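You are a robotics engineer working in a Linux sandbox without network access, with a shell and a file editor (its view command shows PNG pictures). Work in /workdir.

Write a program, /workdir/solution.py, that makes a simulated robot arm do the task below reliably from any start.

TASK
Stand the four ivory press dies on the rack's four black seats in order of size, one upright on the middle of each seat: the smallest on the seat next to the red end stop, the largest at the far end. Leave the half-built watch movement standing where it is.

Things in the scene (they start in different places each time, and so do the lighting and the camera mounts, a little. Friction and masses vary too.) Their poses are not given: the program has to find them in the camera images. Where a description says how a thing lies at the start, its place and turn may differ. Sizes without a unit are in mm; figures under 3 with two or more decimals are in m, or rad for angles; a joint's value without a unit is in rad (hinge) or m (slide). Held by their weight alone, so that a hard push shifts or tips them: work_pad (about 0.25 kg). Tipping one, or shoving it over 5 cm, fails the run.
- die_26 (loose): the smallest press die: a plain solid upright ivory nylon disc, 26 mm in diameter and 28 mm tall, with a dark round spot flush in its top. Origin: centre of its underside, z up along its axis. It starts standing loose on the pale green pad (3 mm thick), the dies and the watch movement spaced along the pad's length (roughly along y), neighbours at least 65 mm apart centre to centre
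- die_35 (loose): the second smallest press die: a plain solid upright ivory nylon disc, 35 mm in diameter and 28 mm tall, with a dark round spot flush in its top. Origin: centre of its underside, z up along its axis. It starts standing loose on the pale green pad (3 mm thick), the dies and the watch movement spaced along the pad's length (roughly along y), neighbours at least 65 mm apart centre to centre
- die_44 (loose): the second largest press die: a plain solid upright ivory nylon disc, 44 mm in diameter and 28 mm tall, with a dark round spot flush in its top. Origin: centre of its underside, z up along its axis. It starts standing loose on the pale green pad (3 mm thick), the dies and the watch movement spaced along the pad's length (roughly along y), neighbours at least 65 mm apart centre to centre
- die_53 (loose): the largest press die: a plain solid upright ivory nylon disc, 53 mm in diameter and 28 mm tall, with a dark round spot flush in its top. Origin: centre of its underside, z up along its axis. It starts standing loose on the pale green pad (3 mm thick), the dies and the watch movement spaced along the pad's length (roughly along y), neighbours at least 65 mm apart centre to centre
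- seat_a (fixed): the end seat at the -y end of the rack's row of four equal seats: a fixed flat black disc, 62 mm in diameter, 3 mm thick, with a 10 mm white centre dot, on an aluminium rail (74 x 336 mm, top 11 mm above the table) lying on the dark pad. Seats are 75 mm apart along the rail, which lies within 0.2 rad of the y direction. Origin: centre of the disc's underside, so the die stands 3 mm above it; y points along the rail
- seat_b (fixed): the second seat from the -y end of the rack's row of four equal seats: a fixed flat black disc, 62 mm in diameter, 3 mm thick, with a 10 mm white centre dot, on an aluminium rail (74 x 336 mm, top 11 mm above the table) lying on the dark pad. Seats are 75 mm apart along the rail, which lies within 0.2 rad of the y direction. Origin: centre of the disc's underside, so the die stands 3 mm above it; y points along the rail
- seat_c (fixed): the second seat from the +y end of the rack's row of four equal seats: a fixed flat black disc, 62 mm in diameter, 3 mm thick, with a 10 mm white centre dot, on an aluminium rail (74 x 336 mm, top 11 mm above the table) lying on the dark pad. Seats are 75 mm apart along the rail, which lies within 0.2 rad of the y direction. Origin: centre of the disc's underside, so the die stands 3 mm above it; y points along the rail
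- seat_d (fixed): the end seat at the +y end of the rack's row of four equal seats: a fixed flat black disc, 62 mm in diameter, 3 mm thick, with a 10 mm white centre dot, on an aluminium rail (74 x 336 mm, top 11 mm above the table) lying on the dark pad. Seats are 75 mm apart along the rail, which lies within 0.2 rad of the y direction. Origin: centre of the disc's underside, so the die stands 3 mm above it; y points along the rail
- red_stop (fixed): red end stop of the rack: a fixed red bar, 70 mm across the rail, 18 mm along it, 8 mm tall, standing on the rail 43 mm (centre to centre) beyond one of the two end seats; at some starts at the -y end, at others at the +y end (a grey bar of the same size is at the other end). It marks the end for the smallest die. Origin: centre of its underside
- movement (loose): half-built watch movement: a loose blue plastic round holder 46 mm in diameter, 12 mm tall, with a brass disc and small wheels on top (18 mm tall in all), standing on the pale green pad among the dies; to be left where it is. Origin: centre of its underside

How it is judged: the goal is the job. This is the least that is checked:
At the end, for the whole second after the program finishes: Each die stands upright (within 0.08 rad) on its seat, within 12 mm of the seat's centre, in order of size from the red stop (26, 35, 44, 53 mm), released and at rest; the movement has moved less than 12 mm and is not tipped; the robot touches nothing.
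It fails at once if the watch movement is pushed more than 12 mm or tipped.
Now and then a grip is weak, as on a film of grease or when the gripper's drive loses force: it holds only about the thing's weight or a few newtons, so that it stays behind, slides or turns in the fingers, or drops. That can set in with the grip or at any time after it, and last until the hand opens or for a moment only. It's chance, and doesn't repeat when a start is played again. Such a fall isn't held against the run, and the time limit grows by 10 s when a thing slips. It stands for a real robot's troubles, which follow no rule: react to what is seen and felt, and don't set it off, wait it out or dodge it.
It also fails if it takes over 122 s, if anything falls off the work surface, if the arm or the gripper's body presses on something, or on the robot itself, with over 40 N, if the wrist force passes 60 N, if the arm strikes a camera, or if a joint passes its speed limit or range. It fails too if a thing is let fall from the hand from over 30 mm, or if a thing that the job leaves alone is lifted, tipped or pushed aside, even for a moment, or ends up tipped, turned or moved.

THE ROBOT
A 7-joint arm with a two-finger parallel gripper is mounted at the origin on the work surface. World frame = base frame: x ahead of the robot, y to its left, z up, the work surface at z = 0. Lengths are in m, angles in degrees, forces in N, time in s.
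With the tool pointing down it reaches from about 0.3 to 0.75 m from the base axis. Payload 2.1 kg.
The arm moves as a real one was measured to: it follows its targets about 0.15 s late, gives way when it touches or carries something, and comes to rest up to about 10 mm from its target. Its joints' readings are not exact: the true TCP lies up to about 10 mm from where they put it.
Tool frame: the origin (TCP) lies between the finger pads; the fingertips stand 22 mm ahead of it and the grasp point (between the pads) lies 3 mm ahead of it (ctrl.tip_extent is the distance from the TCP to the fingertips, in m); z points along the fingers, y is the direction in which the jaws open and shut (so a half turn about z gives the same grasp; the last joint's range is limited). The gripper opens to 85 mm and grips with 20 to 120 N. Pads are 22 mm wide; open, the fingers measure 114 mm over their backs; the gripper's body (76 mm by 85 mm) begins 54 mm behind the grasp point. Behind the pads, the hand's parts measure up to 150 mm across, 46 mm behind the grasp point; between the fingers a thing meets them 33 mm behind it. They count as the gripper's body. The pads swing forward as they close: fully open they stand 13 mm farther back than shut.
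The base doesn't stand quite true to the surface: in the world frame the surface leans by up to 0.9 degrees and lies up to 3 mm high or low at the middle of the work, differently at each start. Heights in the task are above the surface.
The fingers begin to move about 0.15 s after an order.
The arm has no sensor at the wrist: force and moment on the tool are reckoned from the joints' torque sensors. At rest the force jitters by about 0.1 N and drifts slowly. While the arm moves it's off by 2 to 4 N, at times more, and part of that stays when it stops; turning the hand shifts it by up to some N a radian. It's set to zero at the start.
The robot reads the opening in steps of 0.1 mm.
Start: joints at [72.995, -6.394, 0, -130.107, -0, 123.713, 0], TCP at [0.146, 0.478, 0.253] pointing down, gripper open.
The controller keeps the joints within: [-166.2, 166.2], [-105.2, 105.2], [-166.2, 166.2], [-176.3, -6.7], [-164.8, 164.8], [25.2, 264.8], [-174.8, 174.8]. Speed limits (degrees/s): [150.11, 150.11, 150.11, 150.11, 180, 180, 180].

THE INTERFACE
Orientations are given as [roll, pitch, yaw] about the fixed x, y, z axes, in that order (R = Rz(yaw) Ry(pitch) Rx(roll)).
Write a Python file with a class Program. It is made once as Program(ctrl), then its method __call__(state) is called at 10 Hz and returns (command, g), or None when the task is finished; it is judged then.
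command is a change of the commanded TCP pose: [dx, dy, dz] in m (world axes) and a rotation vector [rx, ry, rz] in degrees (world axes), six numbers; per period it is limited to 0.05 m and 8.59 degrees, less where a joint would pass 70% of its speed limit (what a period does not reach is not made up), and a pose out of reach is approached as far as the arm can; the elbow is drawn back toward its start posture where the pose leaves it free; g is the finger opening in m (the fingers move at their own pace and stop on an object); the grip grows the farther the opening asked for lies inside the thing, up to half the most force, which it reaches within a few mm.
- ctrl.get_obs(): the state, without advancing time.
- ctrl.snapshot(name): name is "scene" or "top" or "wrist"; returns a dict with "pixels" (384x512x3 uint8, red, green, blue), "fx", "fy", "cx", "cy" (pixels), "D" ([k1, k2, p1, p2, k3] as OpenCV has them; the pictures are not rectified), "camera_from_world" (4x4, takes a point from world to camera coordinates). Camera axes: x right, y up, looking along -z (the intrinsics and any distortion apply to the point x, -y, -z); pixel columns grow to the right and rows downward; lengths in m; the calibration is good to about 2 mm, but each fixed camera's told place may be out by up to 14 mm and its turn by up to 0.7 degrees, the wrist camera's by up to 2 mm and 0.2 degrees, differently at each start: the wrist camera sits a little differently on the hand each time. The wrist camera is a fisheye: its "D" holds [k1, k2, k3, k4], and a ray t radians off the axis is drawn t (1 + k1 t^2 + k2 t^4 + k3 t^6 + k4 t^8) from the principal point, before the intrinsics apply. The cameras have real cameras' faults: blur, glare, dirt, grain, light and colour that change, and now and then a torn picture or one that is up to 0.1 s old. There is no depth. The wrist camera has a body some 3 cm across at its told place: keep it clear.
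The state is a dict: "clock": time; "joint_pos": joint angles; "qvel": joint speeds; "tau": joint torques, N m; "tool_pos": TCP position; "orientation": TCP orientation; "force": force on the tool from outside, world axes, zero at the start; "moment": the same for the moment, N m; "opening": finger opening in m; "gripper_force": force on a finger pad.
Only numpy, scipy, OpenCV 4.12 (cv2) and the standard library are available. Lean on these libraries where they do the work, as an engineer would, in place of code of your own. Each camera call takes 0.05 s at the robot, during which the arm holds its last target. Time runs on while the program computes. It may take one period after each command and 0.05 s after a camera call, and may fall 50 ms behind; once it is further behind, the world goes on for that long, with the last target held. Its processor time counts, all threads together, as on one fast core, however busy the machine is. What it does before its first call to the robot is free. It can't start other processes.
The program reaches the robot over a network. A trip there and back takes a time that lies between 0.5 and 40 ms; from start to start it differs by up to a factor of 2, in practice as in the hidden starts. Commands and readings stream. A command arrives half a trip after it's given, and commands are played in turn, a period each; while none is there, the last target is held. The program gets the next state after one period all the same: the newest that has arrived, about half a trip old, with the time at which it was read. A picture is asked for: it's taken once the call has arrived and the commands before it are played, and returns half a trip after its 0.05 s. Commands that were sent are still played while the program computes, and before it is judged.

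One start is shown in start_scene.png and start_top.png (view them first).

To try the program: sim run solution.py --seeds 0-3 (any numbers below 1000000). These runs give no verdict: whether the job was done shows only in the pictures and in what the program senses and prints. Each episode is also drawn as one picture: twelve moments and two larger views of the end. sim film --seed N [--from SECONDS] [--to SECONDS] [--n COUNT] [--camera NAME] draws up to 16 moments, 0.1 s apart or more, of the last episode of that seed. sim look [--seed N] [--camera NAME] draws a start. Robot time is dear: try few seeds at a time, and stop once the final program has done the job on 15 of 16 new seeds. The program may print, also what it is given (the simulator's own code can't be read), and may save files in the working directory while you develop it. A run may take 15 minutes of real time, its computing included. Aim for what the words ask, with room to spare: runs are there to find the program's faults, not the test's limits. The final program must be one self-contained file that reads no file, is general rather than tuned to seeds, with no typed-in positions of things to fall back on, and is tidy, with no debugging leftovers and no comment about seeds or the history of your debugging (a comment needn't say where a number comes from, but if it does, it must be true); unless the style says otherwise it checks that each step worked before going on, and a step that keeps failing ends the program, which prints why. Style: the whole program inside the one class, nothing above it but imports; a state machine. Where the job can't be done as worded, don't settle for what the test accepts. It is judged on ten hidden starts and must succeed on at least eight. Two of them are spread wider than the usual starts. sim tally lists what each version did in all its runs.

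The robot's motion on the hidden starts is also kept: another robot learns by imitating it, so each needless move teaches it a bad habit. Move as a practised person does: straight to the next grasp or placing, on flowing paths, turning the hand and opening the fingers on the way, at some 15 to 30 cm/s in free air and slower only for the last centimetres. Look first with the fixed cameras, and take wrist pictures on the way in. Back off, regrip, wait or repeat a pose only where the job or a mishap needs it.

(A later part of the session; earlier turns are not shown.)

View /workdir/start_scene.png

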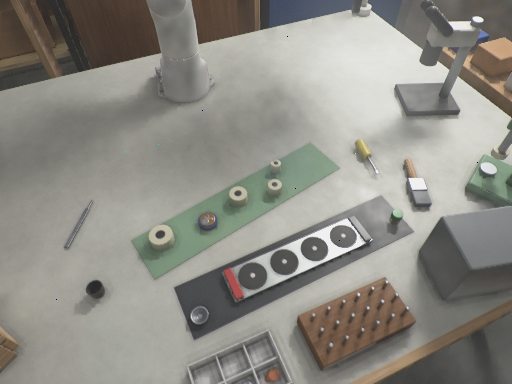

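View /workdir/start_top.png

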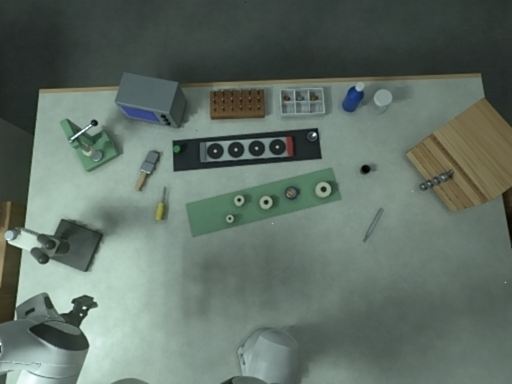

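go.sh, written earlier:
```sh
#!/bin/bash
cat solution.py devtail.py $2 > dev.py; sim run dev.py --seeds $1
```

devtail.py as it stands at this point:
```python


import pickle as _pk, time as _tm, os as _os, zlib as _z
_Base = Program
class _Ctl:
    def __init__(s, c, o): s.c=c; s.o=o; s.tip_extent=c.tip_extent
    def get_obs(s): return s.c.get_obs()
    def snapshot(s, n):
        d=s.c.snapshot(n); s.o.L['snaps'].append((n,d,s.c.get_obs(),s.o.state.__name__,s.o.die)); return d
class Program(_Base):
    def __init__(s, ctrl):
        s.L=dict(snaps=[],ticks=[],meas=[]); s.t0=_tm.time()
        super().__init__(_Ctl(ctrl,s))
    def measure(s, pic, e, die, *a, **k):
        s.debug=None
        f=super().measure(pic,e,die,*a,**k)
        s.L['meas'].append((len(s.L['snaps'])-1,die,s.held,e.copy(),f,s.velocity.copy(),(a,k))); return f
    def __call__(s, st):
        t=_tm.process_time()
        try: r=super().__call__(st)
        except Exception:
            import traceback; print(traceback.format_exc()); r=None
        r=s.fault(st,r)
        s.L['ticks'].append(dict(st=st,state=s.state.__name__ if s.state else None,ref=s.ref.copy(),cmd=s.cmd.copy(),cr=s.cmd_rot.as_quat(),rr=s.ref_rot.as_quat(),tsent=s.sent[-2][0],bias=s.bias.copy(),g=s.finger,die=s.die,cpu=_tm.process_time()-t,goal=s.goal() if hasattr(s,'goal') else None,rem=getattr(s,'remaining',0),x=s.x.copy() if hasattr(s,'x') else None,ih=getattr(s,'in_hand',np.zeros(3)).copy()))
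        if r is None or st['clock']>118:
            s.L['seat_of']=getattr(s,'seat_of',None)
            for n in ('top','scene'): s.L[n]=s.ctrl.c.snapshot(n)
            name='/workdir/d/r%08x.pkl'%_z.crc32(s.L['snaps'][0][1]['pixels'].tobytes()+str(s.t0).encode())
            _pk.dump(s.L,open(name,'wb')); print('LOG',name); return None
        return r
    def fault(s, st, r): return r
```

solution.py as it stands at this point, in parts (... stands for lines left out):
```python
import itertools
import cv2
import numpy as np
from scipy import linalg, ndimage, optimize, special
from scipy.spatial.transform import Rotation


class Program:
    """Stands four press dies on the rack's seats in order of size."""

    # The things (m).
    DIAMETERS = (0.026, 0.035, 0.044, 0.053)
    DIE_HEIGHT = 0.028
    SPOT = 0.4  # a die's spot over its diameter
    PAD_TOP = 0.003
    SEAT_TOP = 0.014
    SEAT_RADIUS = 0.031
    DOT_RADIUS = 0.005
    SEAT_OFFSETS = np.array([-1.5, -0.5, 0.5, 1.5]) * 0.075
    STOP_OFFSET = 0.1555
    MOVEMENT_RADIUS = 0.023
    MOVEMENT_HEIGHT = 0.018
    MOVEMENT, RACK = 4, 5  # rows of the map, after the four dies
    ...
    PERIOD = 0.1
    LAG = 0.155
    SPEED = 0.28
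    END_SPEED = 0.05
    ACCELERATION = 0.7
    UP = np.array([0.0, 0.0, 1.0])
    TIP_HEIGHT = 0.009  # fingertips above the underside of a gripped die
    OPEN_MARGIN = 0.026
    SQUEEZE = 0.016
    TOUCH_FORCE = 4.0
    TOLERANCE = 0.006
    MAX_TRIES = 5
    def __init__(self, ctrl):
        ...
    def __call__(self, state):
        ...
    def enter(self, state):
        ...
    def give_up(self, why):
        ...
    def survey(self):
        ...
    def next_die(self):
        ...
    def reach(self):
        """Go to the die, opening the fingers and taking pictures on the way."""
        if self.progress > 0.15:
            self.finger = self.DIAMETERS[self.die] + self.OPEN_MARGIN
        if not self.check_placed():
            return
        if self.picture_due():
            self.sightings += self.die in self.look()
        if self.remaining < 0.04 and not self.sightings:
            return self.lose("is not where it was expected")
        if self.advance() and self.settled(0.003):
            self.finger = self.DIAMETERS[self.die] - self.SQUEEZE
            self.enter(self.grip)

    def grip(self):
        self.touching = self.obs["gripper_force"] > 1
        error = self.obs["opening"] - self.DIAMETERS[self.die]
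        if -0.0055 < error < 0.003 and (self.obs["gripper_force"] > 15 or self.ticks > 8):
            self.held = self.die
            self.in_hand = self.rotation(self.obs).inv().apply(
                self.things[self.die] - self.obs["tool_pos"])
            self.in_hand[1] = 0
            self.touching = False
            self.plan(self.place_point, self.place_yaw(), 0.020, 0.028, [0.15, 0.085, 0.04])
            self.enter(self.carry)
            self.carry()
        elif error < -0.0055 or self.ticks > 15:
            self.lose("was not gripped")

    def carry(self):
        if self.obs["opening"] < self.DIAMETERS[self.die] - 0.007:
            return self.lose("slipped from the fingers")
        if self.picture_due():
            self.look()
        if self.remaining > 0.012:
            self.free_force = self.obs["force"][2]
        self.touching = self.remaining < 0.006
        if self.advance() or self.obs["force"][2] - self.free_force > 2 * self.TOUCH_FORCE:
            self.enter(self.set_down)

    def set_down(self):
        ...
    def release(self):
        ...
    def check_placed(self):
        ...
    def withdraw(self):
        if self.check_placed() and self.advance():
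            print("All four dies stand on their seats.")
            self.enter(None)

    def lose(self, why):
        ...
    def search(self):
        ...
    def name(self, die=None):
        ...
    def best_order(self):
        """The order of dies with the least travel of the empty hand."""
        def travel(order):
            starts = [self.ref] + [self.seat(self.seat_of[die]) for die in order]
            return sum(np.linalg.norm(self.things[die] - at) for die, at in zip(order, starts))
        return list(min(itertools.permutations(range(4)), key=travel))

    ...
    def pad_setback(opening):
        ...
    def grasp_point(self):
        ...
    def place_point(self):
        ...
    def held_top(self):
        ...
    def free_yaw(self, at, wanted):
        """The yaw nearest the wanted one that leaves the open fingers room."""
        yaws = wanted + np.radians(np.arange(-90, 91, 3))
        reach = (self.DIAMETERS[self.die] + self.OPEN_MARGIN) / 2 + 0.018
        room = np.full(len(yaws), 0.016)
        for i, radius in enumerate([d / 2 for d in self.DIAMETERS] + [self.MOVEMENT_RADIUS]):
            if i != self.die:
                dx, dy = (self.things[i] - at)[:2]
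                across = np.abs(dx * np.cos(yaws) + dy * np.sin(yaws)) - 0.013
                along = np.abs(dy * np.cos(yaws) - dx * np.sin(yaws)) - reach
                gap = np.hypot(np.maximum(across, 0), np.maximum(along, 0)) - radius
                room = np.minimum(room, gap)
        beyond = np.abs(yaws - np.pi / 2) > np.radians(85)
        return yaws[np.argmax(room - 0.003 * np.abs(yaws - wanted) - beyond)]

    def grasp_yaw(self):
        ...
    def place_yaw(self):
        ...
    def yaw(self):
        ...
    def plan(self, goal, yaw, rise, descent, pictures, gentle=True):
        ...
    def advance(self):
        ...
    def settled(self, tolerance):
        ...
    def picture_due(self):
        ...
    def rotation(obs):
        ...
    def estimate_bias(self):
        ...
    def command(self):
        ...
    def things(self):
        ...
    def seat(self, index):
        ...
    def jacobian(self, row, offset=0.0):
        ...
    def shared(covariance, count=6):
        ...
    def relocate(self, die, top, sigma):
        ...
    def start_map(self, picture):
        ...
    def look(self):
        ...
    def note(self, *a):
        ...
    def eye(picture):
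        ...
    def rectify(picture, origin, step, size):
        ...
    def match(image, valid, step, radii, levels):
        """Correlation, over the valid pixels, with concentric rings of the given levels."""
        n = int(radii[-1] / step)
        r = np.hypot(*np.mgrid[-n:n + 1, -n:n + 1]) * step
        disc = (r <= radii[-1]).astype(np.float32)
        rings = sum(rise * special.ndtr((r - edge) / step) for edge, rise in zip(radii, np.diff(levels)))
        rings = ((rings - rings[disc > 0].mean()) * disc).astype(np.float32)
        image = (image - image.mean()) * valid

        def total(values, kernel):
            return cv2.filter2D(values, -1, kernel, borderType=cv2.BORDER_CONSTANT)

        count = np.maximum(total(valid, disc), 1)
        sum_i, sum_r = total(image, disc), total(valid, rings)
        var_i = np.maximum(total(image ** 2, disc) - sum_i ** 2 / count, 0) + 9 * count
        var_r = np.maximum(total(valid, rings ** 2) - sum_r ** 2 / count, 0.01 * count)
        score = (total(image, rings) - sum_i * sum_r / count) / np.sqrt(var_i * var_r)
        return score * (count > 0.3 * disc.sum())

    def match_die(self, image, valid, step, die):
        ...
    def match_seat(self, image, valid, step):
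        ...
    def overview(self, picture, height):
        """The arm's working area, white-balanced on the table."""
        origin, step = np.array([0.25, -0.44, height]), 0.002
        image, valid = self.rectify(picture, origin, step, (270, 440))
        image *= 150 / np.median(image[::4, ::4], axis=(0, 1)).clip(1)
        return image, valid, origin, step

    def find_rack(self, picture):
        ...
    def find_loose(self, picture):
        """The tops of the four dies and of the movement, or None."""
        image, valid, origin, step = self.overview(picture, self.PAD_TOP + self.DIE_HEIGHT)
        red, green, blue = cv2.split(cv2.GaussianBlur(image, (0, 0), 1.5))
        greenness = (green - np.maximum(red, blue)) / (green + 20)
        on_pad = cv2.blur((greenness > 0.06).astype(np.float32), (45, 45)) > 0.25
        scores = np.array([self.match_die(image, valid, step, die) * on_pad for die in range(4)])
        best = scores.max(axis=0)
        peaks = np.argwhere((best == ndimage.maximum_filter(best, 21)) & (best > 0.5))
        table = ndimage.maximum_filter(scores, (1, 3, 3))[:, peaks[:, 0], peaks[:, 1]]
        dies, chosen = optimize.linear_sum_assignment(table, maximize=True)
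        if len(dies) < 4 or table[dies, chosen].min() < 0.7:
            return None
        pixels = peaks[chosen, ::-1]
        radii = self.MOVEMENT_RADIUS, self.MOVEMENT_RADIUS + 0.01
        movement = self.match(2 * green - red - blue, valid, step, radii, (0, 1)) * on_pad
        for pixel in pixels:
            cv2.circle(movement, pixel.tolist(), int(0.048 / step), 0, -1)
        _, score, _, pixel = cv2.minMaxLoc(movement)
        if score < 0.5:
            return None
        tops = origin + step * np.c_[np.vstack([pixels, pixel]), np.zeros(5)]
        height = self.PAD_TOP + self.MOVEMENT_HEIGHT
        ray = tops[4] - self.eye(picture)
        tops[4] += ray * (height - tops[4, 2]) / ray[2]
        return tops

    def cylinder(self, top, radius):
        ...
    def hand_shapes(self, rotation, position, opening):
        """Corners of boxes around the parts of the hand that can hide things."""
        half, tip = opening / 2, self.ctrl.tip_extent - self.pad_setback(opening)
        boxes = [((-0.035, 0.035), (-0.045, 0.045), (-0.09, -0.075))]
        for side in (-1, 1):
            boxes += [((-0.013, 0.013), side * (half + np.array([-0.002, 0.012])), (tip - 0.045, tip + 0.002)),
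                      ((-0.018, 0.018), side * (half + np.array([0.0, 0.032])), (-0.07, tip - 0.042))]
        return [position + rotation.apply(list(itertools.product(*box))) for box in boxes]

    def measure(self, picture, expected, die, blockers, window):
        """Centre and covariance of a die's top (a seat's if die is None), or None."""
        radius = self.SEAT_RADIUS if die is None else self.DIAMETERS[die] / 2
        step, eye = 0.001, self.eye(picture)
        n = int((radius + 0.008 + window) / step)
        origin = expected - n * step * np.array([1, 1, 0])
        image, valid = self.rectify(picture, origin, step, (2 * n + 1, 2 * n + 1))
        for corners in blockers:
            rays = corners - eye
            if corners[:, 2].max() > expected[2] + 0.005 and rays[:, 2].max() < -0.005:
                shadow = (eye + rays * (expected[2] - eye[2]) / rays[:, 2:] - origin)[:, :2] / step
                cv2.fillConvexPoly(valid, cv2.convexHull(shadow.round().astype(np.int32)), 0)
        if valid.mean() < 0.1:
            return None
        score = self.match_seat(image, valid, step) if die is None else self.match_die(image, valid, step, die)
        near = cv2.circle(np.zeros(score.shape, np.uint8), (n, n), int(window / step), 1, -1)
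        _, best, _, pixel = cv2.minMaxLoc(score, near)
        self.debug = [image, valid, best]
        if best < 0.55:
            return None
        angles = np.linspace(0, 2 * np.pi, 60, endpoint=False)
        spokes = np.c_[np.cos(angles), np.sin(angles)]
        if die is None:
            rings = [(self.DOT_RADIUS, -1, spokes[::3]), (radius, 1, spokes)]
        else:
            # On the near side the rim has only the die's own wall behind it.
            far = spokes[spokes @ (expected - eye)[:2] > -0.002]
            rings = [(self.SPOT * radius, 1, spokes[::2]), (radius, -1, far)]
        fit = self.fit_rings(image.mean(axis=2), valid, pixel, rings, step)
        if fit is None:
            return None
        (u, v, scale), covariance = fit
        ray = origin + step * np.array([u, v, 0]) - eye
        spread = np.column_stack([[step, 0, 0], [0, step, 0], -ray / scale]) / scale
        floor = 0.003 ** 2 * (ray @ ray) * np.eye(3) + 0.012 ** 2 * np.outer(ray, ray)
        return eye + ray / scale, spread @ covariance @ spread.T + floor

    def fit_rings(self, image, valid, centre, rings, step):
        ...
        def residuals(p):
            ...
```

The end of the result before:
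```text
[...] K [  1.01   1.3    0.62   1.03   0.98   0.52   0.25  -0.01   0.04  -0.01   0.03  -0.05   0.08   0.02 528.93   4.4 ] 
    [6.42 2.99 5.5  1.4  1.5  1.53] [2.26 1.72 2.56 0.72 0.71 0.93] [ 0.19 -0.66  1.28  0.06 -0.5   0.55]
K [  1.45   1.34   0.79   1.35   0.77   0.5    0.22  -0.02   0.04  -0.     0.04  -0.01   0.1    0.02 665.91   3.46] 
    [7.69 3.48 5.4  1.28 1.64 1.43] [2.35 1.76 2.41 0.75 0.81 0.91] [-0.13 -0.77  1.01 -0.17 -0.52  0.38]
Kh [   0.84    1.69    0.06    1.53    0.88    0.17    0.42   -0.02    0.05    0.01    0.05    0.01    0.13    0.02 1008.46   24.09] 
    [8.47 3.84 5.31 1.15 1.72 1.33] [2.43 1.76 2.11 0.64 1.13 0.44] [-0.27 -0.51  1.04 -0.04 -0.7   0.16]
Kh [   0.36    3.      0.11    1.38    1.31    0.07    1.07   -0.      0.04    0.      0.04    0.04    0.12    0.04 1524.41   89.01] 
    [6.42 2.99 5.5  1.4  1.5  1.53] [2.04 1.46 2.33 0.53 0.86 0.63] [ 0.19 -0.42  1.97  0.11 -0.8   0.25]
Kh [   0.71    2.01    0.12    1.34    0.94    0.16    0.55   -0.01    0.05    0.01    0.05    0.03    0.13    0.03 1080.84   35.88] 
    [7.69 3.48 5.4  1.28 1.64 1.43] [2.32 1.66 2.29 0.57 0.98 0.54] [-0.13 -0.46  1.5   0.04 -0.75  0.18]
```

```bash
cd /workdir; cat > solution.py <<'E'
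import itertools

import cv2
import numpy as np
from scipy import linalg, ndimage, optimize, special
from scipy.spatial.transform import Rotation


class Program:
    """Stands four press dies on the rack's seats in order of size.

    survey -> (reach -> grip -> carry -> release) for each die -> withdraw.
    A die that slips, or is not seen where it should be, leads to search.

    A fixed camera starts a map of the things. Wrist pictures taken on the way
    refine it (Kalman filter), and the running path bends to the newest estimate.
    Dies and seats are both numbered from the smallest die, at the red stop.
    """

    # The things (m).
    DIAMETERS = (0.026, 0.035, 0.044, 0.053)
    DIE_HEIGHT = 0.028
    SPOT = 0.4  # a die's spot over its diameter
    PAD_TOP = 0.003
    SEAT_TOP = 0.014
    SEAT_RADIUS = 0.031
    DOT_RADIUS = 0.005
    SEAT_OFFSETS = np.array([-1.5, -0.5, 0.5, 1.5]) * 0.075
    STOP_OFFSET = 0.1555
    MOVEMENT_RADIUS = 0.023
    MOVEMENT_HEIGHT = 0.018

    # The map: six points (four dies, then these two), the rack's angle, and the
    # errors of the hand's told orientation and of a wrist picture's time.
    MOVEMENT, RACK = 4, 5
    POINTS, ANGLE, TWIST, DELAY, SIZE = slice(0, 18), 18, slice(19, 22), 22, 23

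    # The arm: links (modified Denavit-Hartenberg a, d, alpha), and how far each
    # moving joint trails its target, by friction (rad) and beyond LAG (s).
    LINKS = ((0, 0.333, 0), (0, 0, -90), (0, 0.316, 90), (0.0825, 0, 90),
             (-0.0825, 0.384, -90), (0, 0, 90), (0.088, 0, 90))
    JOINT_STICK = np.array([0.003, 0.001, 0.003, 0.004, 0.013, 0.013, 0.015])
    JOINT_LAG = np.array([-0.02, 0.06, 0.0, 0.06, 0.01, 0.12, 0.02])
    JOINT_STEP = np.radians(9.5)  # most turn of a joint asked for in a period
    LAG = 0.155
    PERIOD = 0.1

    # The motion (m, s, N).
    UP = np.array([0.0, 0.0, 1.0])
    SPEED = 0.25
    END_SPEED = 0.03
    ACCELERATION = 0.6
    TIP_HEIGHT = 0.009  # fingertips above the underside of a gripped die
    OPEN_MARGIN = 0.026
    SQUEEZE = 0.016
    TOUCH_FORCE = 3.0
    TOLERANCE = 0.007
    MAX_TRIES = 5

    def __init__(self, ctrl):
        cv2.setNumThreads(1)
        self.ctrl = ctrl
        self.obs = ctrl.get_obs()
        self.ref, self.ref_rot = self.pose(self.obs)  # where the hand should be
        self.cmd, self.cmd_rot = self.pose(self.obs)  # the controller's target
        self.previous = self.pose(self.obs)
        self.aims = [(self.obs["clock"] - 1, self.ref, self.ref_rot)]
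        self.bias, self.lead = np.zeros(6), np.zeros(6)
        self.finger = self.obs["opening"]
        self.touching = self.holding = False
        self.picture = self.last_eye = self.die = self.unchecked = None
        self.seen = set()
        self.tries = [0] * 4
        self.enter(self.survey)

    def __call__(self, state):
        self.obs = state
        self.ticks += 1
        self.estimate_bias()
        if self.picture is not None:
            self.read_picture()
        self.state()
        if self.state is None:
            return None
        return self.command(), self.finger

    # ---------------------------------------------------------------- states

    def enter(self, state):
        self.state, self.ticks = state, 0

    def finish(self, message):
        print(message)
        self.enter(None)

    def name(self, die):
        return f"the {self.DIAMETERS[die] * 1000:.0f} mm die"

    def survey(self):
        """Find everything with a fixed camera and choose the order of the dies."""
        for camera in ("top", "scene"):
            if self.start_map(self.ctrl.snapshot(camera)):
                wrist = self.ctrl.snapshot("wrist")
                position, rotation = self.pose(self.ctrl.get_obs())
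                hand = np.eye(4)
                hand[:3, :3], hand[:3, 3] = rotation.as_matrix(), position
                self.camera_from_hand = wrist["camera_from_world"] @ hand
                self.todo = self.best_order()
                return self.next_die()
        if self.ticks >= self.MAX_TRIES:
            self.finish("Stopped: the fixed cameras do not show the rack and all four dies.")

    def next_die(self):
        if not self.todo:
            self.plan_to(self.ref + 0.07 * self.UP)
            return self.enter(self.withdraw)
        self.die = self.todo[0]
        if self.tries[self.die] >= self.MAX_TRIES:
            return self.finish(f"Stopped: {self.name(self.die)} keeps failing to reach its seat.")
        self.seen.discard(self.die)
        self.plan(self.grasp_point, self.grasp_yaw(), self.cruise(0.035), 0.030, (0.17, 0.09, 0.05))
        self.enter(self.reach)

    def reach(self):
        """Go to the die, setting the fingers and taking pictures on the way."""
        if not self.check_placed():
            return
        if self.progress > 0.25 or self.travelled > 0.06:
            self.finger = self.DIAMETERS[self.die] + self.OPEN_MARGIN
        if self.remaining < 0.035 and self.die not in self.seen and not self.pictures:
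            self.waited += 1
            if self.waited > 3:
                return self.lose(self.die, "is not where it was expected")
            return self.take_picture()
        if self.advance():
            self.waited += 1
            error = self.goal() - self.obs["tool_pos"]
            if np.linalg.norm(error[:2]) < 0.004 or self.waited > 8:
                self.finger = self.DIAMETERS[self.die] - self.SQUEEZE
                self.tries[self.die] += 1
                self.enter(self.grip)

    def grip(self):
        """Close until the fingers have stopped on something of the die's size."""
        force = self.obs["gripper_force"]
        error = self.obs["opening"] - self.DIAMETERS[self.die]
        self.touching = force > 1
        if -0.006 < error < 0.003 and (force > 15 or self.ticks > 6):
            position, rotation = self.pose(self.obs)
            self.in_hand = rotation.inv().apply(self.things[self.die] - position) * [1, 0, 1]
            self.holding, self.touching = True, False
            self.loads = []
            self.plan(self.place_point, self.place_yaw(), self.cruise(0.022 + self.TIP_HEIGHT), 0.020,
                      (0.14, 0.06))
            self.enter(self.carry)
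            self.advance()
        elif error < -0.008 or self.ticks > 15:
            self.lose(self.die, "was not gripped")

    def carry(self):
        """Take the die over its seat and lower it until the seat bears it."""
        if self.obs["opening"] < self.DIAMETERS[self.die] - 0.008:
            self.things[self.die, :2] = self.obs["tool_pos"][:2]
            return self.lose(self.die, "slipped from the fingers")
        load = self.obs["force"][2]
        self.loads.append(load)
        height = self.obs["tool_pos"][2] - self.goal()[2]
        pressed = load - np.median(self.loads[-9:])
        self.touching = self.progress == 1 and height < 0.002
        if self.progress == 1 and pressed > self.TOUCH_FORCE * (1 if height < 0.006 else 2):
            return self.let_go()
        if self.steps:
            self.advance()
        elif self.ref[2] > self.goal()[2] - 0.012:
            self.ref = self.ref - 0.7 * self.END_SPEED * self.PERIOD * self.UP
        else:
            self.let_go()

    def let_go(self):
        position, rotation = self.pose(self.obs)
        self.relocate(self.die, position + rotation.apply(self.in_hand))
        self.ref = np.r_[self.ref[:2], position[2]]
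        self.finger = self.DIAMETERS[self.die] + self.OPEN_MARGIN
        self.enter(self.release)

    def release(self):
        if self.obs["opening"] > self.DIAMETERS[self.die]:
            self.holding = self.touching = False
            self.unchecked, self.checks = self.todo.pop(0), 0
            self.seen.discard(self.unchecked)
            self.next_die()
            self.advance()
        elif self.ticks > 20:
            self.finish("Stopped: the fingers do not open.")

    def check_placed(self):
        """See, as the hand rises, that the die just released stands on its seat."""
        die = self.unchecked
        if die is None or self.travelled < 0.03:
            return True
        if die in self.seen:
            self.unchecked = None
            if not self.seated(die):
                self.lose(die, "is off the middle of its seat")
        elif self.checks < 3:
            self.checks += 1
            self.take_picture()
        else:
            self.unchecked = None
            self.lose(die, "is not seen on its seat")
        return self.state != self.search

    def withdraw(self):
        if self.check_placed() and self.advance() and self.unchecked is None:
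            self.finish("All four dies stand on their seats.")

    def lose(self, die, why):
        """Rise to where the wrist camera overlooks the die's last known place."""
        print(f"{self.name(die).capitalize()} {why}; looking for it.")
        self.die, self.holding, self.touching = die, False, False
        self.finger = self.DIAMETERS[die] + self.OPEN_MARGIN
        middle = (self.things[self.RACK] + self.things[self.MOVEMENT]) / 2
        self.views = [np.r_[self.things[die, :2], 0.12], np.r_[self.things[die, :2], 0.22],
                      np.r_[middle[:2], 0.3]]
        self.plan_to(self.views.pop(0))
        self.enter(self.search)

    def search(self):
        """Find the lost die, from higher up if need be, and plan the work anew."""
        if not self.advance():
            return
        self.waited += 1
        if self.waited < 3:
            return
        if self.find_again(self.ctrl.snapshot("wrist")):
            self.todo = [die for die in dict.fromkeys([self.die, *self.todo, *range(4)])
                         if not self.seated(die)]
            self.next_die()
        elif self.waited > 4 and self.views:
            self.plan_to(self.views.pop(0))
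        elif self.waited > 4:
            self.finish(f"Stopped: {self.name(self.die)} is not found standing upright.")

    # -------------------------------------------------------------- planning

    def best_order(self):
        """The order of dies with the least travel of the empty hand."""
        def travel(order):
            starts = [self.ref] + [self.seat(die) for die in order]
            return sum(np.linalg.norm(self.things[die] - at) for die, at in zip(order, starts))
        return list(min(itertools.permutations(range(4)), key=travel))

    def tip(self, opening):
        """How far the fingertips stand ahead of the TCP."""
        return self.ctrl.tip_extent - 0.013 * (max(opening, 0) / 0.085) ** 2.5

    def cruise(self, clearance):
        """The TCP height at which the fingertips clear seated dies by this much."""
        return self.things[self.RACK, 2] + self.DIE_HEIGHT + clearance + self.tip(self.DIAMETERS[self.die])

    def grasp_point(self):
        height = self.TIP_HEIGHT + self.tip(self.DIAMETERS[self.die]) - self.DIE_HEIGHT
        return self.things[self.die] + height * self.UP

    def place_point(self):
        return self.seat(self.die) + self.DIE_HEIGHT * self.UP - self.goal_rot.apply(self.in_hand)

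    def yaw(self):
        return self.ref_rot.as_euler("xyz")[2]

    def free_yaw(self, at, wanted):
        """The yaw nearest the wanted one that leaves the open fingers room."""
        yaws = wanted + np.radians(np.arange(-90, 91, 3))
        span = (self.DIAMETERS[self.die] + self.OPEN_MARGIN) / 2 + 0.018
        room = np.full(len(yaws), 0.016)
        for i, radius in enumerate([d / 2 for d in self.DIAMETERS] + [self.MOVEMENT_RADIUS]):
            if i != self.die:
                dx, dy = (self.things[i] - at)[:2]
                across = np.abs(dx * np.cos(yaws) + dy * np.sin(yaws)) - 0.013
                along = np.abs(dy * np.cos(yaws) - dx * np.sin(yaws)) - span
                gap = np.hypot(np.maximum(across, 0), np.maximum(along, 0)) - radius
                room = np.minimum(room, gap)
        last_joint = np.arctan2(at[1], at[0]) - yaws
        barred = (np.abs(last_joint) > np.radians(155)) | (np.abs(yaws - np.pi / 2) > np.radians(85))
        return yaws[np.argmax(room - 0.003 * np.abs(yaws - wanted) - barred)]

    def across_rack(self):
        """The yaw nearest the present one with the jaws about square to the rail."""
        square = np.pi / 2 + self.x[self.ANGLE]
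        return np.clip(self.yaw(), square - 0.2, square + 0.2)

    def grasp_yaw(self):
        return self.free_yaw(self.things[self.die], self.across_rack())

    def place_yaw(self):
        return self.free_yaw(self.seat(self.die), self.across_rack())

    def plan_to(self, point):
        self.plan(lambda: point, self.yaw(), point[2], 0.0, ())

    def plan(self, goal, yaw, cruise, descent, pictures):
        """Lay a path that rises to the cruise height, crosses and descends on goal().

        The last `descent` of it is vertical and slow. Wrist pictures are taken
        at the given distances from its end.
        """
        self.goal, self.descent = goal, descent
        self.start_rot, self.goal_rot = self.ref_rot, Rotation.from_euler("xyz", [np.pi, 0, yaw])
        start, end = self.ref, goal()
        span = np.linalg.norm((end - start)[:2])
        cruise = max(min(cruise, max(start[2], end[2]) + 0.025 + span), end[2] + descent)
        first, second = np.r_[start[:2], max(cruise, start[2])], np.r_[end[:2], cruise]
        lifted = start + min(0.02, first[2] - start[2]) * self.UP
        cut = (second - first) * min(0.5, 0.08 / (span + 1e-6))
        u = np.linspace(0, 1, 30)[:, None]
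        rounding = np.hstack([(1 - u) ** 2, 2 * u * (1 - u), u ** 2])
        points = np.vstack([start, rounding @ [lifted, first, first + cut],
                            rounding @ [second - cut, second, end + descent * self.UP], end])
        knots = np.r_[0, np.cumsum(np.linalg.norm(np.diff(points, axis=0), axis=1) + 1e-9)]
        self.crossing = knots[1], knots[-2]
        self.s = np.linspace(0, knots[-1], 200)
        self.path = np.column_stack([np.interp(self.s, knots, c) for c in points.T])
        turn = (self.goal_rot * self.start_rot.inv()).magnitude()
        self.steps, self.pictures = self.schedule(turn, pictures)
        self.shift = np.zeros(3)
        self.travelled, self.remaining, self.progress, self.waited = 0.0, self.s[-1], 0.0, 0

    def schedule(self, turn, pictures):
        """The distance along the path at each period, and where the pictures fall."""
        s, ds = self.s, self.s[1]
        bend = np.linalg.norm(np.gradient(np.gradient(self.path, ds, axis=0), ds, axis=0), axis=1)
        speed = np.sqrt(self.ACCELERATION / (ndimage.uniform_filter1d(bend, 7) + 1e-6))
        speed = np.minimum(speed, min(self.SPEED, 0.7 * (np.ptp(self.crossing) + 0.01) / (turn + 1e-6)))
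        if self.descent:
            speed = np.minimum(speed, self.END_SPEED + 2.0 * (s[-1] - s))
        speed[[0, -1]] = 0.02
        speed = np.sqrt(np.min(speed ** 2 + 2 * self.ACCELERATION * np.abs(s[:, None] - s), axis=1))
        times = np.r_[0, np.cumsum(2 * ds / (speed[1:] + speed[:-1]))]
        wanted = [np.interp(s[-1] - d, s, times) for d in pictures if s[-1] - d > 0.05]
        ticks, shots = [0.0], []
        while ticks[-1] < times[-1]:
            if wanted and ticks[-1] + 1.5 * self.PERIOD > wanted[0]:
                # The target is held during a picture; longer steps around it keep the pace.
                wanted.pop(0)
                shots.append(ticks[-1] + 1.25 * self.PERIOD)
                ticks += [shots[-1], shots[-1] + 1.25 * self.PERIOD]
            else:
                ticks.append(ticks[-1] + self.PERIOD)
        return list(np.interp(ticks[1:], times, s)), list(np.interp(shots, times, s))

    def advance(self):
        """Move one period along the path; true once its end is reached."""
        if self.pictures and self.travelled >= self.pictures[0]:
            self.pictures.pop(0)
            self.take_picture()
        step = self.steps.pop(0) - self.travelled if self.steps else 0.0
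        self.travelled += step
        self.remaining = self.s[-1] - self.travelled
        self.progress = np.interp(self.travelled, self.crossing, [0, 1])
        blend = self.progress ** 2 * (3 - 2 * self.progress)
        share = 2 * step / (self.remaining - self.descent) if self.progress < 1 else 1
        self.shift += min(share, 0.6) * (self.goal() - self.path[-1] - self.shift)
        self.ref = np.array([np.interp(self.travelled, self.s, c) for c in self.path.T]) + blend * self.shift
        turn = (self.goal_rot * self.start_rot.inv()).as_rotvec()
        self.ref_rot = Rotation.from_rotvec(blend * turn) * self.start_rot
        return not self.steps

    # --------------------------------------------------------------- control

    @staticmethod
    def pose(obs):
        return np.array(obs["tool_pos"]), Rotation.from_euler("xyz", obs["orientation"], degrees=True)

    @staticmethod
    def difference(pose, other):
        return np.r_[pose[0] - other[0], (pose[1] * other[1].inv()).as_rotvec()]

    @staticmethod
    def moved(pose, change):
        return pose[0] + change[:3], Rotation.from_rotvec(change[3:]) * pose[1]

    def arm_jacobian(self):
        origin, frame, columns = np.zeros(3), Rotation.identity(), []
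        for (a, d, alpha), angle in zip(self.LINKS, self.obs["joint_pos"]):
            origin = origin + frame.apply([a, 0, 0])
            frame = frame * Rotation.from_euler("XZ", [alpha, angle], degrees=True)
            axis = frame.apply(self.UP)
            origin = origin + d * axis
            columns.append(np.r_[np.cross(axis, self.obs["tool_pos"] - origin), axis])
        return np.array(columns).T

    def estimate_bias(self):
        """Track how far the arm stays from where it was aimed LAG ago."""
        if self.touching:
            return
        index = np.interp(self.obs["clock"] - self.LAG, [aim[0] for aim in self.aims], range(len(self.aims)))
        early, late = self.aims[int(index)][1:], self.aims[int(np.ceil(index))][1:]
        aimed = self.moved(early, index % 1 * self.difference(late, early))
        error = self.difference(self.pose(self.obs), aimed) - self.bias
        limit = np.repeat([0.015, 0.04], 3)
        self.bias = np.clip(self.bias + np.repeat([0.3, 0.15], 3) * error, -limit, limit)

    def command(self):
        """The step of the controller's target that keeps the hand on the reference."""
        jacobian = self.arm_jacobian()
        inverse = np.linalg.pinv(jacobian)
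        reference = self.ref, self.ref_rot
        rates = inverse @ self.difference(reference, self.previous) / self.PERIOD
        self.previous = reference
        trail = self.JOINT_STICK * np.tanh(rates / 0.03) + self.JOINT_LAG * rates
        self.lead += 0.7 * (jacobian @ trail - self.lead)
        step = self.difference(self.moved(reference, self.lead - self.bias), (self.cmd, self.cmd_rot))
        step /= max(1, np.linalg.norm(step[:3]) / 0.045, np.linalg.norm(step[3:]) / 0.14,
                    np.abs(inverse @ step).max() / self.JOINT_STEP)
        self.cmd, self.cmd_rot = self.moved((self.cmd, self.cmd_rot), step)
        now = max(self.ctrl.get_obs()["clock"], self.aims[-1][0] + 1e-4)
        aim = self.moved((self.cmd, self.cmd_rot), -self.lead)
        self.aims = self.aims[-8:] + [(now, *self.aims[-1][1:]), (now + 0.98 * self.PERIOD, *aim)]
        return np.r_[step[:3], np.degrees(step[3:])]

    # ------------------------------------------------------------------- map

    @property
    def things(self):
        """Centres of the tops of the dies, of the movement and of the row of seats."""
        return self.x[self.POINTS].reshape(6, 3)

    def seat(self, index):
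        angle = self.x[self.ANGLE]
        return self.things[self.RACK] + self.offsets[index] * np.array([-np.sin(angle), np.cos(angle), 0])

    def miss(self, die):
        return self.things[die] - self.DIE_HEIGHT * self.UP - self.seat(die)

    def seated(self, die):
        miss = self.miss(die)
        return np.linalg.norm(miss[:2]) < self.TOLERANCE and abs(miss[2]) < 0.015

    @staticmethod
    def shared(covariance, count=6):
        """The covariance of an error that several points have in common."""
        return np.kron(np.ones((count, count)), covariance)

    def relocate(self, die, top):
        rows = slice(3 * die, 3 * die + 3)
        self.things[die] = top
        self.P[rows], self.P[:, rows] = 0, 0
        self.P[rows, rows] = 0.004 ** 2 * np.eye(3)

    def start_map(self, picture):
        rack, loose = self.find_rack(picture), self.find_loose(picture)
        if rack is None or loose is None:
            return False
        centre, angle, direction = rack
        self.offsets = direction * self.SEAT_OFFSETS
        self.x = np.r_[loose.ravel(), centre, angle, 0, 0, 0, 0]
        points = self.shared(np.diag([0.012, 0.012, 0.005]) ** 2) + 0.005 ** 2 * np.eye(18)
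        self.P = linalg.block_diag(points, np.diag([0.025, 0.012, 0.012, 0.025, 0.01]) ** 2)
        return True

    def take_picture(self):
        """Take a wrist picture; it is read in the next period, while the arm moves."""
        if self.picture is None:
            picture = self.ctrl.snapshot("wrist")
            after = self.ctrl.get_obs()
            velocity = (after["tool_pos"] - self.obs["tool_pos"]) / max(after["clock"] - self.obs["clock"], 0.02)
            self.picture = dict(picture, velocity=velocity, opening=after["opening"], holding=self.holding)

    def hand_in(self, picture):
        hand = np.linalg.solve(picture["camera_from_world"], self.camera_from_hand)
        return hand[:3, 3], Rotation.from_matrix(hand[:3, :3])

    def read_picture(self):
        """Update the map with the dies and seats that the wrist picture shows best."""
        picture, self.picture = self.picture, None
        eye, (tcp, rotation), velocity = self.eye(picture), self.hand_in(picture), picture["velocity"]
        if self.last_eye is not None:
            drift = self.shared(0.005 ** 2 * np.eye(3)) + 0.003 ** 2 * np.eye(18)
            drift = linalg.block_diag(drift, np.diag([0.003, 0.006, 0.006, 0.006, 0]) ** 2)
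            self.P += np.linalg.norm(eye - self.last_eye) * drift
        self.last_eye = eye
        hand = self.hand_shapes(tcp, rotation, picture["opening"])
        tops, held = self.things[:4].copy(), self.die if picture["holding"] else None
        if held is not None:
            self.read_grip(picture, tcp, rotation, hand)
            tops[held] = tcp + rotation.apply(self.in_hand)
        dies = [self.cylinder(top, diameter / 2) for top, diameter in zip(tops, self.DIAMETERS)]
        targets = [(i, tops[i], i, 0.0) for i in range(4) if i != held]
        targets += [(None, self.seat(i), self.RACK, self.offsets[i]) for i in range(4) if i in self.todo]
        targets.sort(key=lambda t: np.linalg.norm((t[1] - eye)[:2]) - (t[2] in (self.die, self.unchecked)))
        # Now and then a picture is older than its pose.
        timing = 0.02 ** 2 * np.outer(velocity, velocity) + 0.0007 ** 2 * np.eye(3)
        rows, errors, noises = [], [], []
        for die, point, row, offset in targets[:4]:
            if np.linalg.norm((point - eye)[:2]) > 1.2 * (eye[2] - point[2]):
                continue
            H = np.zeros((3, self.SIZE))
            H[:, self.TWIST], H[:, self.DELAY] = np.cross(point - tcp, np.eye(3)), velocity
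            expected = point + H @ self.x
            H[:, 3 * row:3 * row + 3] = np.eye(3)
            H[:2, self.ANGLE] = -offset * np.cos(self.x[self.ANGLE]), -offset * np.sin(self.x[self.ANGLE])
            spread = H @ self.P @ H.T + timing
            window = min(0.04, 0.004 + 3 * np.sqrt(spread[0, 0] + spread[1, 1]))
            others = [shape for i, shape in enumerate(dies) if i != die]
            found = self.measure(picture, expected, die, hand + others, window)
            if found is not None:
                error, noise = found[0] - expected, found[1]
                if error @ np.linalg.solve(spread + noise, error) < 20:
                    rows.append(H)
                    errors.append(error)
                    noises.append(noise)
                    self.seen.add(die)
        if rows:
            H = np.vstack(rows)
            S = H @ self.P @ H.T + linalg.block_diag(*noises) + self.shared(timing, len(rows))
            gain = np.linalg.solve(S, H @ self.P).T
            self.x = self.x + gain @ np.concatenate(errors)
            self.P = self.P - gain @ S @ gain.T

    def read_grip(self, picture, tcp, rotation, hand):
        """Update where the die sits between the fingers; it may have slid."""
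        expected = tcp + rotation.apply(self.in_hand)
        found = self.measure(picture, expected, self.die, hand, 0.014)
        if found is not None:
            axes = rotation.as_matrix()
            prior = axes @ np.diag([0.003, 0.002, 0.004]) ** 2 @ axes.T
            change = prior @ np.linalg.solve(prior + found[1], found[0] - expected)
            self.in_hand = (self.in_hand + axes.T @ change) * [1, 0, 1]

    def find_again(self, picture):
        """Look all over a wrist picture for the lost die and put it back on the map."""
        eye, (tcp, rotation) = self.eye(picture), self.hand_in(picture)
        blockers = self.hand_shapes(tcp, rotation, self.obs["opening"])
        level = self.things[self.RACK, 2] + self.DIE_HEIGHT - self.SEAT_TOP / 2
        step, half = 0.002, 1.2 * (eye[2] - level)
        origin, size = np.r_[eye[:2] - half, level], int(2 * half / step)
        image, valid = self.rectify(picture, origin, step, (size, size), blockers)
        score = self.match_die(image, valid, step, self.die)
        for _ in range(8):
            _, best, _, pixel = cv2.minMaxLoc(score)
            if best < 0.5:
                break
            cv2.circle(score, pixel, int(0.02 / step), 0, -1)
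            found = self.measure(picture, origin + step * np.r_[pixel, 0], self.die, blockers, 0.005)
            if found is not None and abs(found[0][2] - level) < 0.02:
                top = found[0] - np.cross(self.x[self.TWIST], found[0] - tcp)
                others = np.delete(self.things[:5], self.die, axis=0)
                if np.linalg.norm((others - top)[:, :2], axis=1).min() > 0.02:
                    self.relocate(self.die, top)
                    return True
        return False

    # ---------------------------------------------------------------- vision

    @staticmethod
    def eye(picture):
        return np.linalg.inv(picture["camera_from_world"])[:3, 3]

    def rectify(self, picture, origin, step, size, blockers=()):
        """The picture laid on the level plane through origin, and where nothing hides that."""
        T = np.diag([1, -1, -1]) @ picture["camera_from_world"][:3]
        H = np.column_stack([T[:, 0] * step, T[:, 1] * step, T @ np.r_[origin, 1]])
        K = np.array([[picture["fx"], 0, picture["cx"]], [0, picture["fy"], picture["cy"]], [0, 0, 1]])
        lens = cv2.fisheye if len(picture["D"]) == 4 else cv2
        u, v = lens.initUndistortRectifyMap(K, picture["D"], np.linalg.inv(H), np.eye(3), size, cv2.CV_32FC1)
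        image = cv2.remap(picture["pixels"], u, v, cv2.INTER_LINEAR, borderMode=cv2.BORDER_REPLICATE)
        rows, columns = picture["pixels"].shape[:2]
        valid = ((u > 1) & (u < columns - 2) & (v > 1) & (v < rows - 2)).astype(np.float32)
        eye = self.eye(picture)
        for corners in blockers:
            rays = corners - eye
            if origin[2] + 0.015 < corners[:, 2].max() < eye[2] - 0.005:
                shadow = (eye + rays * (origin[2] - eye[2]) / rays[:, 2:] - origin)[:, :2] / step
                cv2.fillConvexPoly(valid, cv2.convexHull(shadow.round().astype(np.int32)), 0)
        return image.astype(np.float32), valid

    @staticmethod
    def match(image, valid, step, radii, levels):
        """Correlation, over the valid pixels, with concentric rings of the given levels."""
        n = int(radii[-1] / step)
        r = np.hypot(*np.mgrid[-n:n + 1, -n:n + 1]) * step
        disc = (r <= radii[-1]).astype(np.float32)
        rings = sum(rise * special.ndtr((r - edge) / step) for edge, rise in zip(radii, np.diff(levels)))
        rings = ((rings - rings[disc > 0].mean()) * disc).astype(np.float32)
        image = (image - image.mean()) * valid

        def total(values, kernel):
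            return cv2.filter2D(values, -1, kernel, borderType=cv2.BORDER_CONSTANT)

        count = np.maximum(total(valid, disc), 1)
        sum_i, sum_r = total(image, disc), total(valid, rings)
        var_i = np.maximum(total(image ** 2, disc) - sum_i ** 2 / count, 0) + 9 * count
        var_r = np.maximum(total(valid, rings ** 2) - sum_r ** 2 / count, 0.03 * count)
        score = (total(image, rings) - sum_i * sum_r / count) / np.sqrt(var_i * var_r)
        return score * (count > 0.3 * disc.sum())

    def match_on_dark(self, image, valid, step, die):
        radius = self.DIAMETERS[die] / 2
        return self.match(image[..., 0], valid, step, (self.SPOT * radius, radius, radius + 0.006), (0, 1, 0.3))

    def match_die(self, image, valid, step, die):
        """A die's top against something darker, or else its spot alone."""
        radius = self.DIAMETERS[die] / 2
        spot = self.match(image[..., 0], valid, step, (self.SPOT * radius, 0.85 * radius), (0, 1))
        return np.maximum(self.match_on_dark(image, valid, step, die), 0.9 * spot)

    def match_seat(self, image, valid, step):
        radii = self.DOT_RADIUS, self.SEAT_RADIUS, self.SEAT_RADIUS + 0.006
        return self.match(image[..., 1], valid, step, radii, (1, 0, 0.7))

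    def overview(self, picture, height):
        """The arm's working area, white-balanced on the table."""
        origin, step = np.array([0.25, -0.46, height]), 0.002
        image, valid = self.rectify(picture, origin, step, (280, 460))
        image *= 150 / np.median(image[::4, ::4], axis=(0, 1)).clip(1)
        return image, valid, origin, step

    def find_rack(self, picture):
        """The rack's centre, its angle and the sign of y away from its red stop, or None."""
        image, valid, origin, step = self.overview(picture, self.SEAT_TOP)
        seats = self.match_seat(image, valid, step)
        fits = []
        for angle in np.radians(np.arange(-35, 36)):
            along = np.array([-np.sin(angle), np.cos(angle)]) / step
            row = sum(np.roll(seats, np.round(-offset * along).astype(int), (1, 0))
                      for offset in self.SEAT_OFFSETS)
            _, score, _, pixel = cv2.minMaxLoc(row / 4)
            fits.append((score, angle, pixel, along))
        score, angle, pixel, along = max(fits, key=lambda fit: fit[0])
        redness = image[..., 0] - image[..., 1]
        near, far = (cv2.getRectSubPix(redness, (15, 3), tuple(pixel + end * self.STOP_OFFSET * along)).mean()
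                     for end in (-1, 1))
        if score < 0.6 or abs(near - far) < 12:
            return None
        return origin + step * np.r_[pixel, 0], angle, np.sign(near - far)

    def find_loose(self, picture):
        """The tops of the four dies and of the movement, or None."""
        image, valid, origin, step = self.overview(picture, self.PAD_TOP + self.DIE_HEIGHT)
        red, green, blue = cv2.split(cv2.GaussianBlur(image, (0, 0), 1.5))
        greenness = (green - np.maximum(red, blue)) / (green + 20)
        on_pad = cv2.blur((greenness > 0.06).astype(np.float32), (45, 45)) > 0.25
        scores = np.array([self.match_on_dark(image, valid, step, die) * on_pad for die in range(4)])
        best = scores.max(axis=0)
        peaks = np.argwhere((best == ndimage.maximum_filter(best, 21)) & (best > 0.5))
        table = ndimage.maximum_filter(scores, (1, 3, 3))[:, peaks[:, 0], peaks[:, 1]]
        dies, chosen = optimize.linear_sum_assignment(table, maximize=True)
        if len(dies) < 4 or table[dies, chosen].min() < 0.7:
            return None
        pixels = peaks[chosen, ::-1]
        radii = self.MOVEMENT_RADIUS, self.MOVEMENT_RADIUS + 0.01
        movement = self.match(2 * green - red - blue, valid, step, radii, (0, 1)) * on_pad
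        for pixel in pixels:
            cv2.circle(movement, pixel.tolist(), int(0.048 / step), 0, -1)
        _, score, _, pixel = cv2.minMaxLoc(movement)
        if score < 0.5:
            return None
        tops = origin + step * np.c_[np.vstack([pixels, pixel]), np.zeros(5)]
        ray = tops[self.MOVEMENT] - self.eye(picture)
        tops[self.MOVEMENT] += ray * (self.MOVEMENT_HEIGHT - self.DIE_HEIGHT) / ray[2]
        return tops

    @staticmethod
    def spokes(count):
        angles = np.linspace(0, 2 * np.pi, count, endpoint=False)
        return np.c_[np.cos(angles), np.sin(angles)]

    def cylinder(self, top, radius):
        """Points around a standing die."""
        rim = top + (radius + 0.002) * np.c_[self.spokes(16), np.zeros(16)]
        return np.vstack([rim, rim - self.DIE_HEIGHT * self.UP])

    def hand_shapes(self, tcp, rotation, opening):
        """Corners of boxes around the parts of the hand that can hide things."""
        half, tip = opening / 2, self.tip(opening)
        boxes = [((-0.035, 0.035), (-0.045, 0.045), (-0.09, -0.075))]
        for side in (-1, 1):
            boxes += [((-0.012, 0.012), (side * half, side * (half + 0.012)), (tip - 0.045, tip + 0.002)),
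                      ((-0.018, 0.018), (side * half, side * (half + 0.032)), (-0.07, tip - 0.044))]
        return [tcp + rotation.apply(list(itertools.product(*box))) for box in boxes]

    def measure(self, picture, expected, die, blockers, window):
        """Centre and covariance of a die's top (a seat's if die is None), or None.

        The rim's place gives the direction from the camera, its size the distance.
        """
        radius = self.SEAT_RADIUS if die is None else self.DIAMETERS[die] / 2
        step, eye = 0.001, self.eye(picture)
        n = int((radius + 0.008 + window) / step)
        origin = expected - n * step * np.array([1, 1, 0])
        image, valid = self.rectify(picture, origin, step, (2 * n + 1, 2 * n + 1), blockers)
        if valid.mean() < 0.1:
            return None
        score = self.match_seat(image, valid, step) if die is None else self.match_die(image, valid, step, die)
        near = cv2.circle(np.zeros(score.shape, np.uint8), (n, n), int(window / step), 1, -1)
        _, best, _, pixel = cv2.minMaxLoc(score, near)
        if best < 0.55:
            return None
        rim = self.spokes(60)
        if die is None:
            rings = [(self.DOT_RADIUS / step, self.spokes(20)), (radius / step, rim)]
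        else:
            # Where only a sliver of the wall shows, its foot would be taken for the rim.
            wall = rim @ (eye - expected)[:2] * self.DIE_HEIGHT / (eye[2] - expected[2] + self.DIE_HEIGHT)
            rings = [(self.SPOT * radius / step, self.spokes(30)), (radius / step, rim[(wall < 0) | (wall > 0.005)])]
        fit = self.fit_rings(image, valid, pixel, rings)
        if fit is None:
            return None
        (u, v, scale), covariance = fit
        ray = origin + step * np.array([u, v, 0]) - eye
        spread = np.column_stack([[step, 0, 0], [0, step, 0], -ray / scale]) / scale
        floor = 0.004 ** 2 * (ray @ ray) * np.eye(3) + 0.012 ** 2 * np.outer(ray, ray)
        return eye + ray / scale, spread @ covariance @ spread.T + floor

    @staticmethod
    def fit_rings(image, valid, centre, rings):
        """Centre and scale, with their covariance, of an inner and an outer edge, or None.

        Each is given as its radius in pixels and the directions in which to look for it.
        """
        radii = np.concatenate([np.full(len(spokes), radius) for radius, spokes in rings])
        spokes = np.vstack([spokes for _, spokes in rings])
        across = np.linspace(-4, 4, 33)
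        grid = (centre + (radii[:, None] + across)[..., None] * spokes[:, None]).astype(np.float32)
        clear = cv2.remap(valid, grid, None, cv2.INTER_NEAREST)[:, 6:-6].min(axis=1) > 0
        profiles = cv2.remap(image, grid, None, cv2.INTER_CUBIC)
        slopes = ndimage.gaussian_filter1d(profiles, 2.5, axis=1, order=1, mode="nearest")
        edges = np.abs(slopes).mean(axis=2)
        peak, strength = edges.argmax(axis=1), edges.max(axis=1)
        use = clear & (peak > 2) & (peak < len(across) - 3) & (strength > 0.6)
        outer = radii[use] == radii.max()
        if use.sum() < 20 or outer.sum() < 10:
            return None
        weights = np.maximum(edges - 0.6 * strength[:, None], 0) * (np.abs(across - across[peak, None]) < 2)
        found = radii[use] + weights[use] @ across / weights[use].sum(axis=1)
        points = centre + found[:, None] * spokes[use]
        rising = np.sign(slopes[use, peak[use]].sum(axis=1))

        # The fourth unknown is how far the bright side of an edge bleeds into the dark side.
        def residuals(p):
            return np.r_[np.linalg.norm(points - p[:2], axis=1) - p[2] * radii[use] + p[3] * rising, p[3]]

        slope = np.vstack([np.c_[-spokes[use], -radii[use], rising], [0, 0, 0, 1]])
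        fit = optimize.least_squares(residuals, np.r_[centre, 1, 0], lambda p: slope.copy(), loss="soft_l1",
                                     f_scale=0.3, x_scale=[1, 1, 0.05, 1], ftol=1e-3, max_nfev=12)
        good = np.abs(fit.fun) < 0.8
        if good.mean() < 0.7 or good[:-1][outer].mean() < 0.5:
            return None
        return fit.x[:3], 0.7 ** 2 * np.linalg.inv(slope[good].T @ slope[good] + 1e-3 * np.eye(4))[:3, :3]
E
python3 - <<'E'
s=open('devtail.py').read()
s=s.replace("s.L['meas'].append((len(s.L['snaps'])-1,die,s.held,e.copy(),f,s.velocity.copy(),(a,k)))","s.L['meas'].append((max(i for i,x in enumerate(s.L['snaps']) if x[1]['pixels'] is pic['pixels']),die,s.die if pic.get('holding') else None,e.copy(),f,pic.get('velocity',np.zeros(3)),(a,k)))")
s=s.replace("s.sent[-2]","s.aims[-2]").replace("getattr(s,'seat_of',None)","getattr(s,'offsets',None)")
s=s.replace("    def fault(","""    def check_placed(s):
        d=s.unchecked; r=super().check_placed()
        if d is not None and s.unchecked is None: print('t=%.1f die %d miss'%(s.obs['clock'],d),(s.miss(d)*1e3).round(1),'checks',s.checks)
        return r
    def lose(s,*a): print('t=%.1f'%s.obs['clock'],end=' '); return super().lose(*a)
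    def fault(""")
s=s.replace("print('LOG',name)","print('LOG',name,'twist',np.degrees(s.x[19:22]).round(2),'delay',s.x[22].round(3))")
open('devtail.py','w').write(s)
E
./go.sh 11
```

```text
seed 11: ran (23.52 s, 0.25 s of it while the program computed)
  peaks (forces smoothed over 0.04 s; joint_speed as a share of its limit): {'wrist_N': 13.28, 'joint_speed': 0.43}
  printed:
    t=7.1 die 2 miss [-3.1  3.6 -3.1] checks 1
    t=11.7 die 3 miss [-3.  -0.8 -1. ] checks 1
    t=17.1 die 0 miss [-1.3 -5.6 -4.7] checks 1
    t=21.9 die 1 miss [-5.3 -1.5 -0.8] checks 1
    All four dies stand on their seats.
    LOG /workdir/d/rd500a321.pkl twist [-0.85 -0.29  1.65] delay 0.003
seed 11 drawn, picture: /workdir/pics/film_5_11.png
1 run
```

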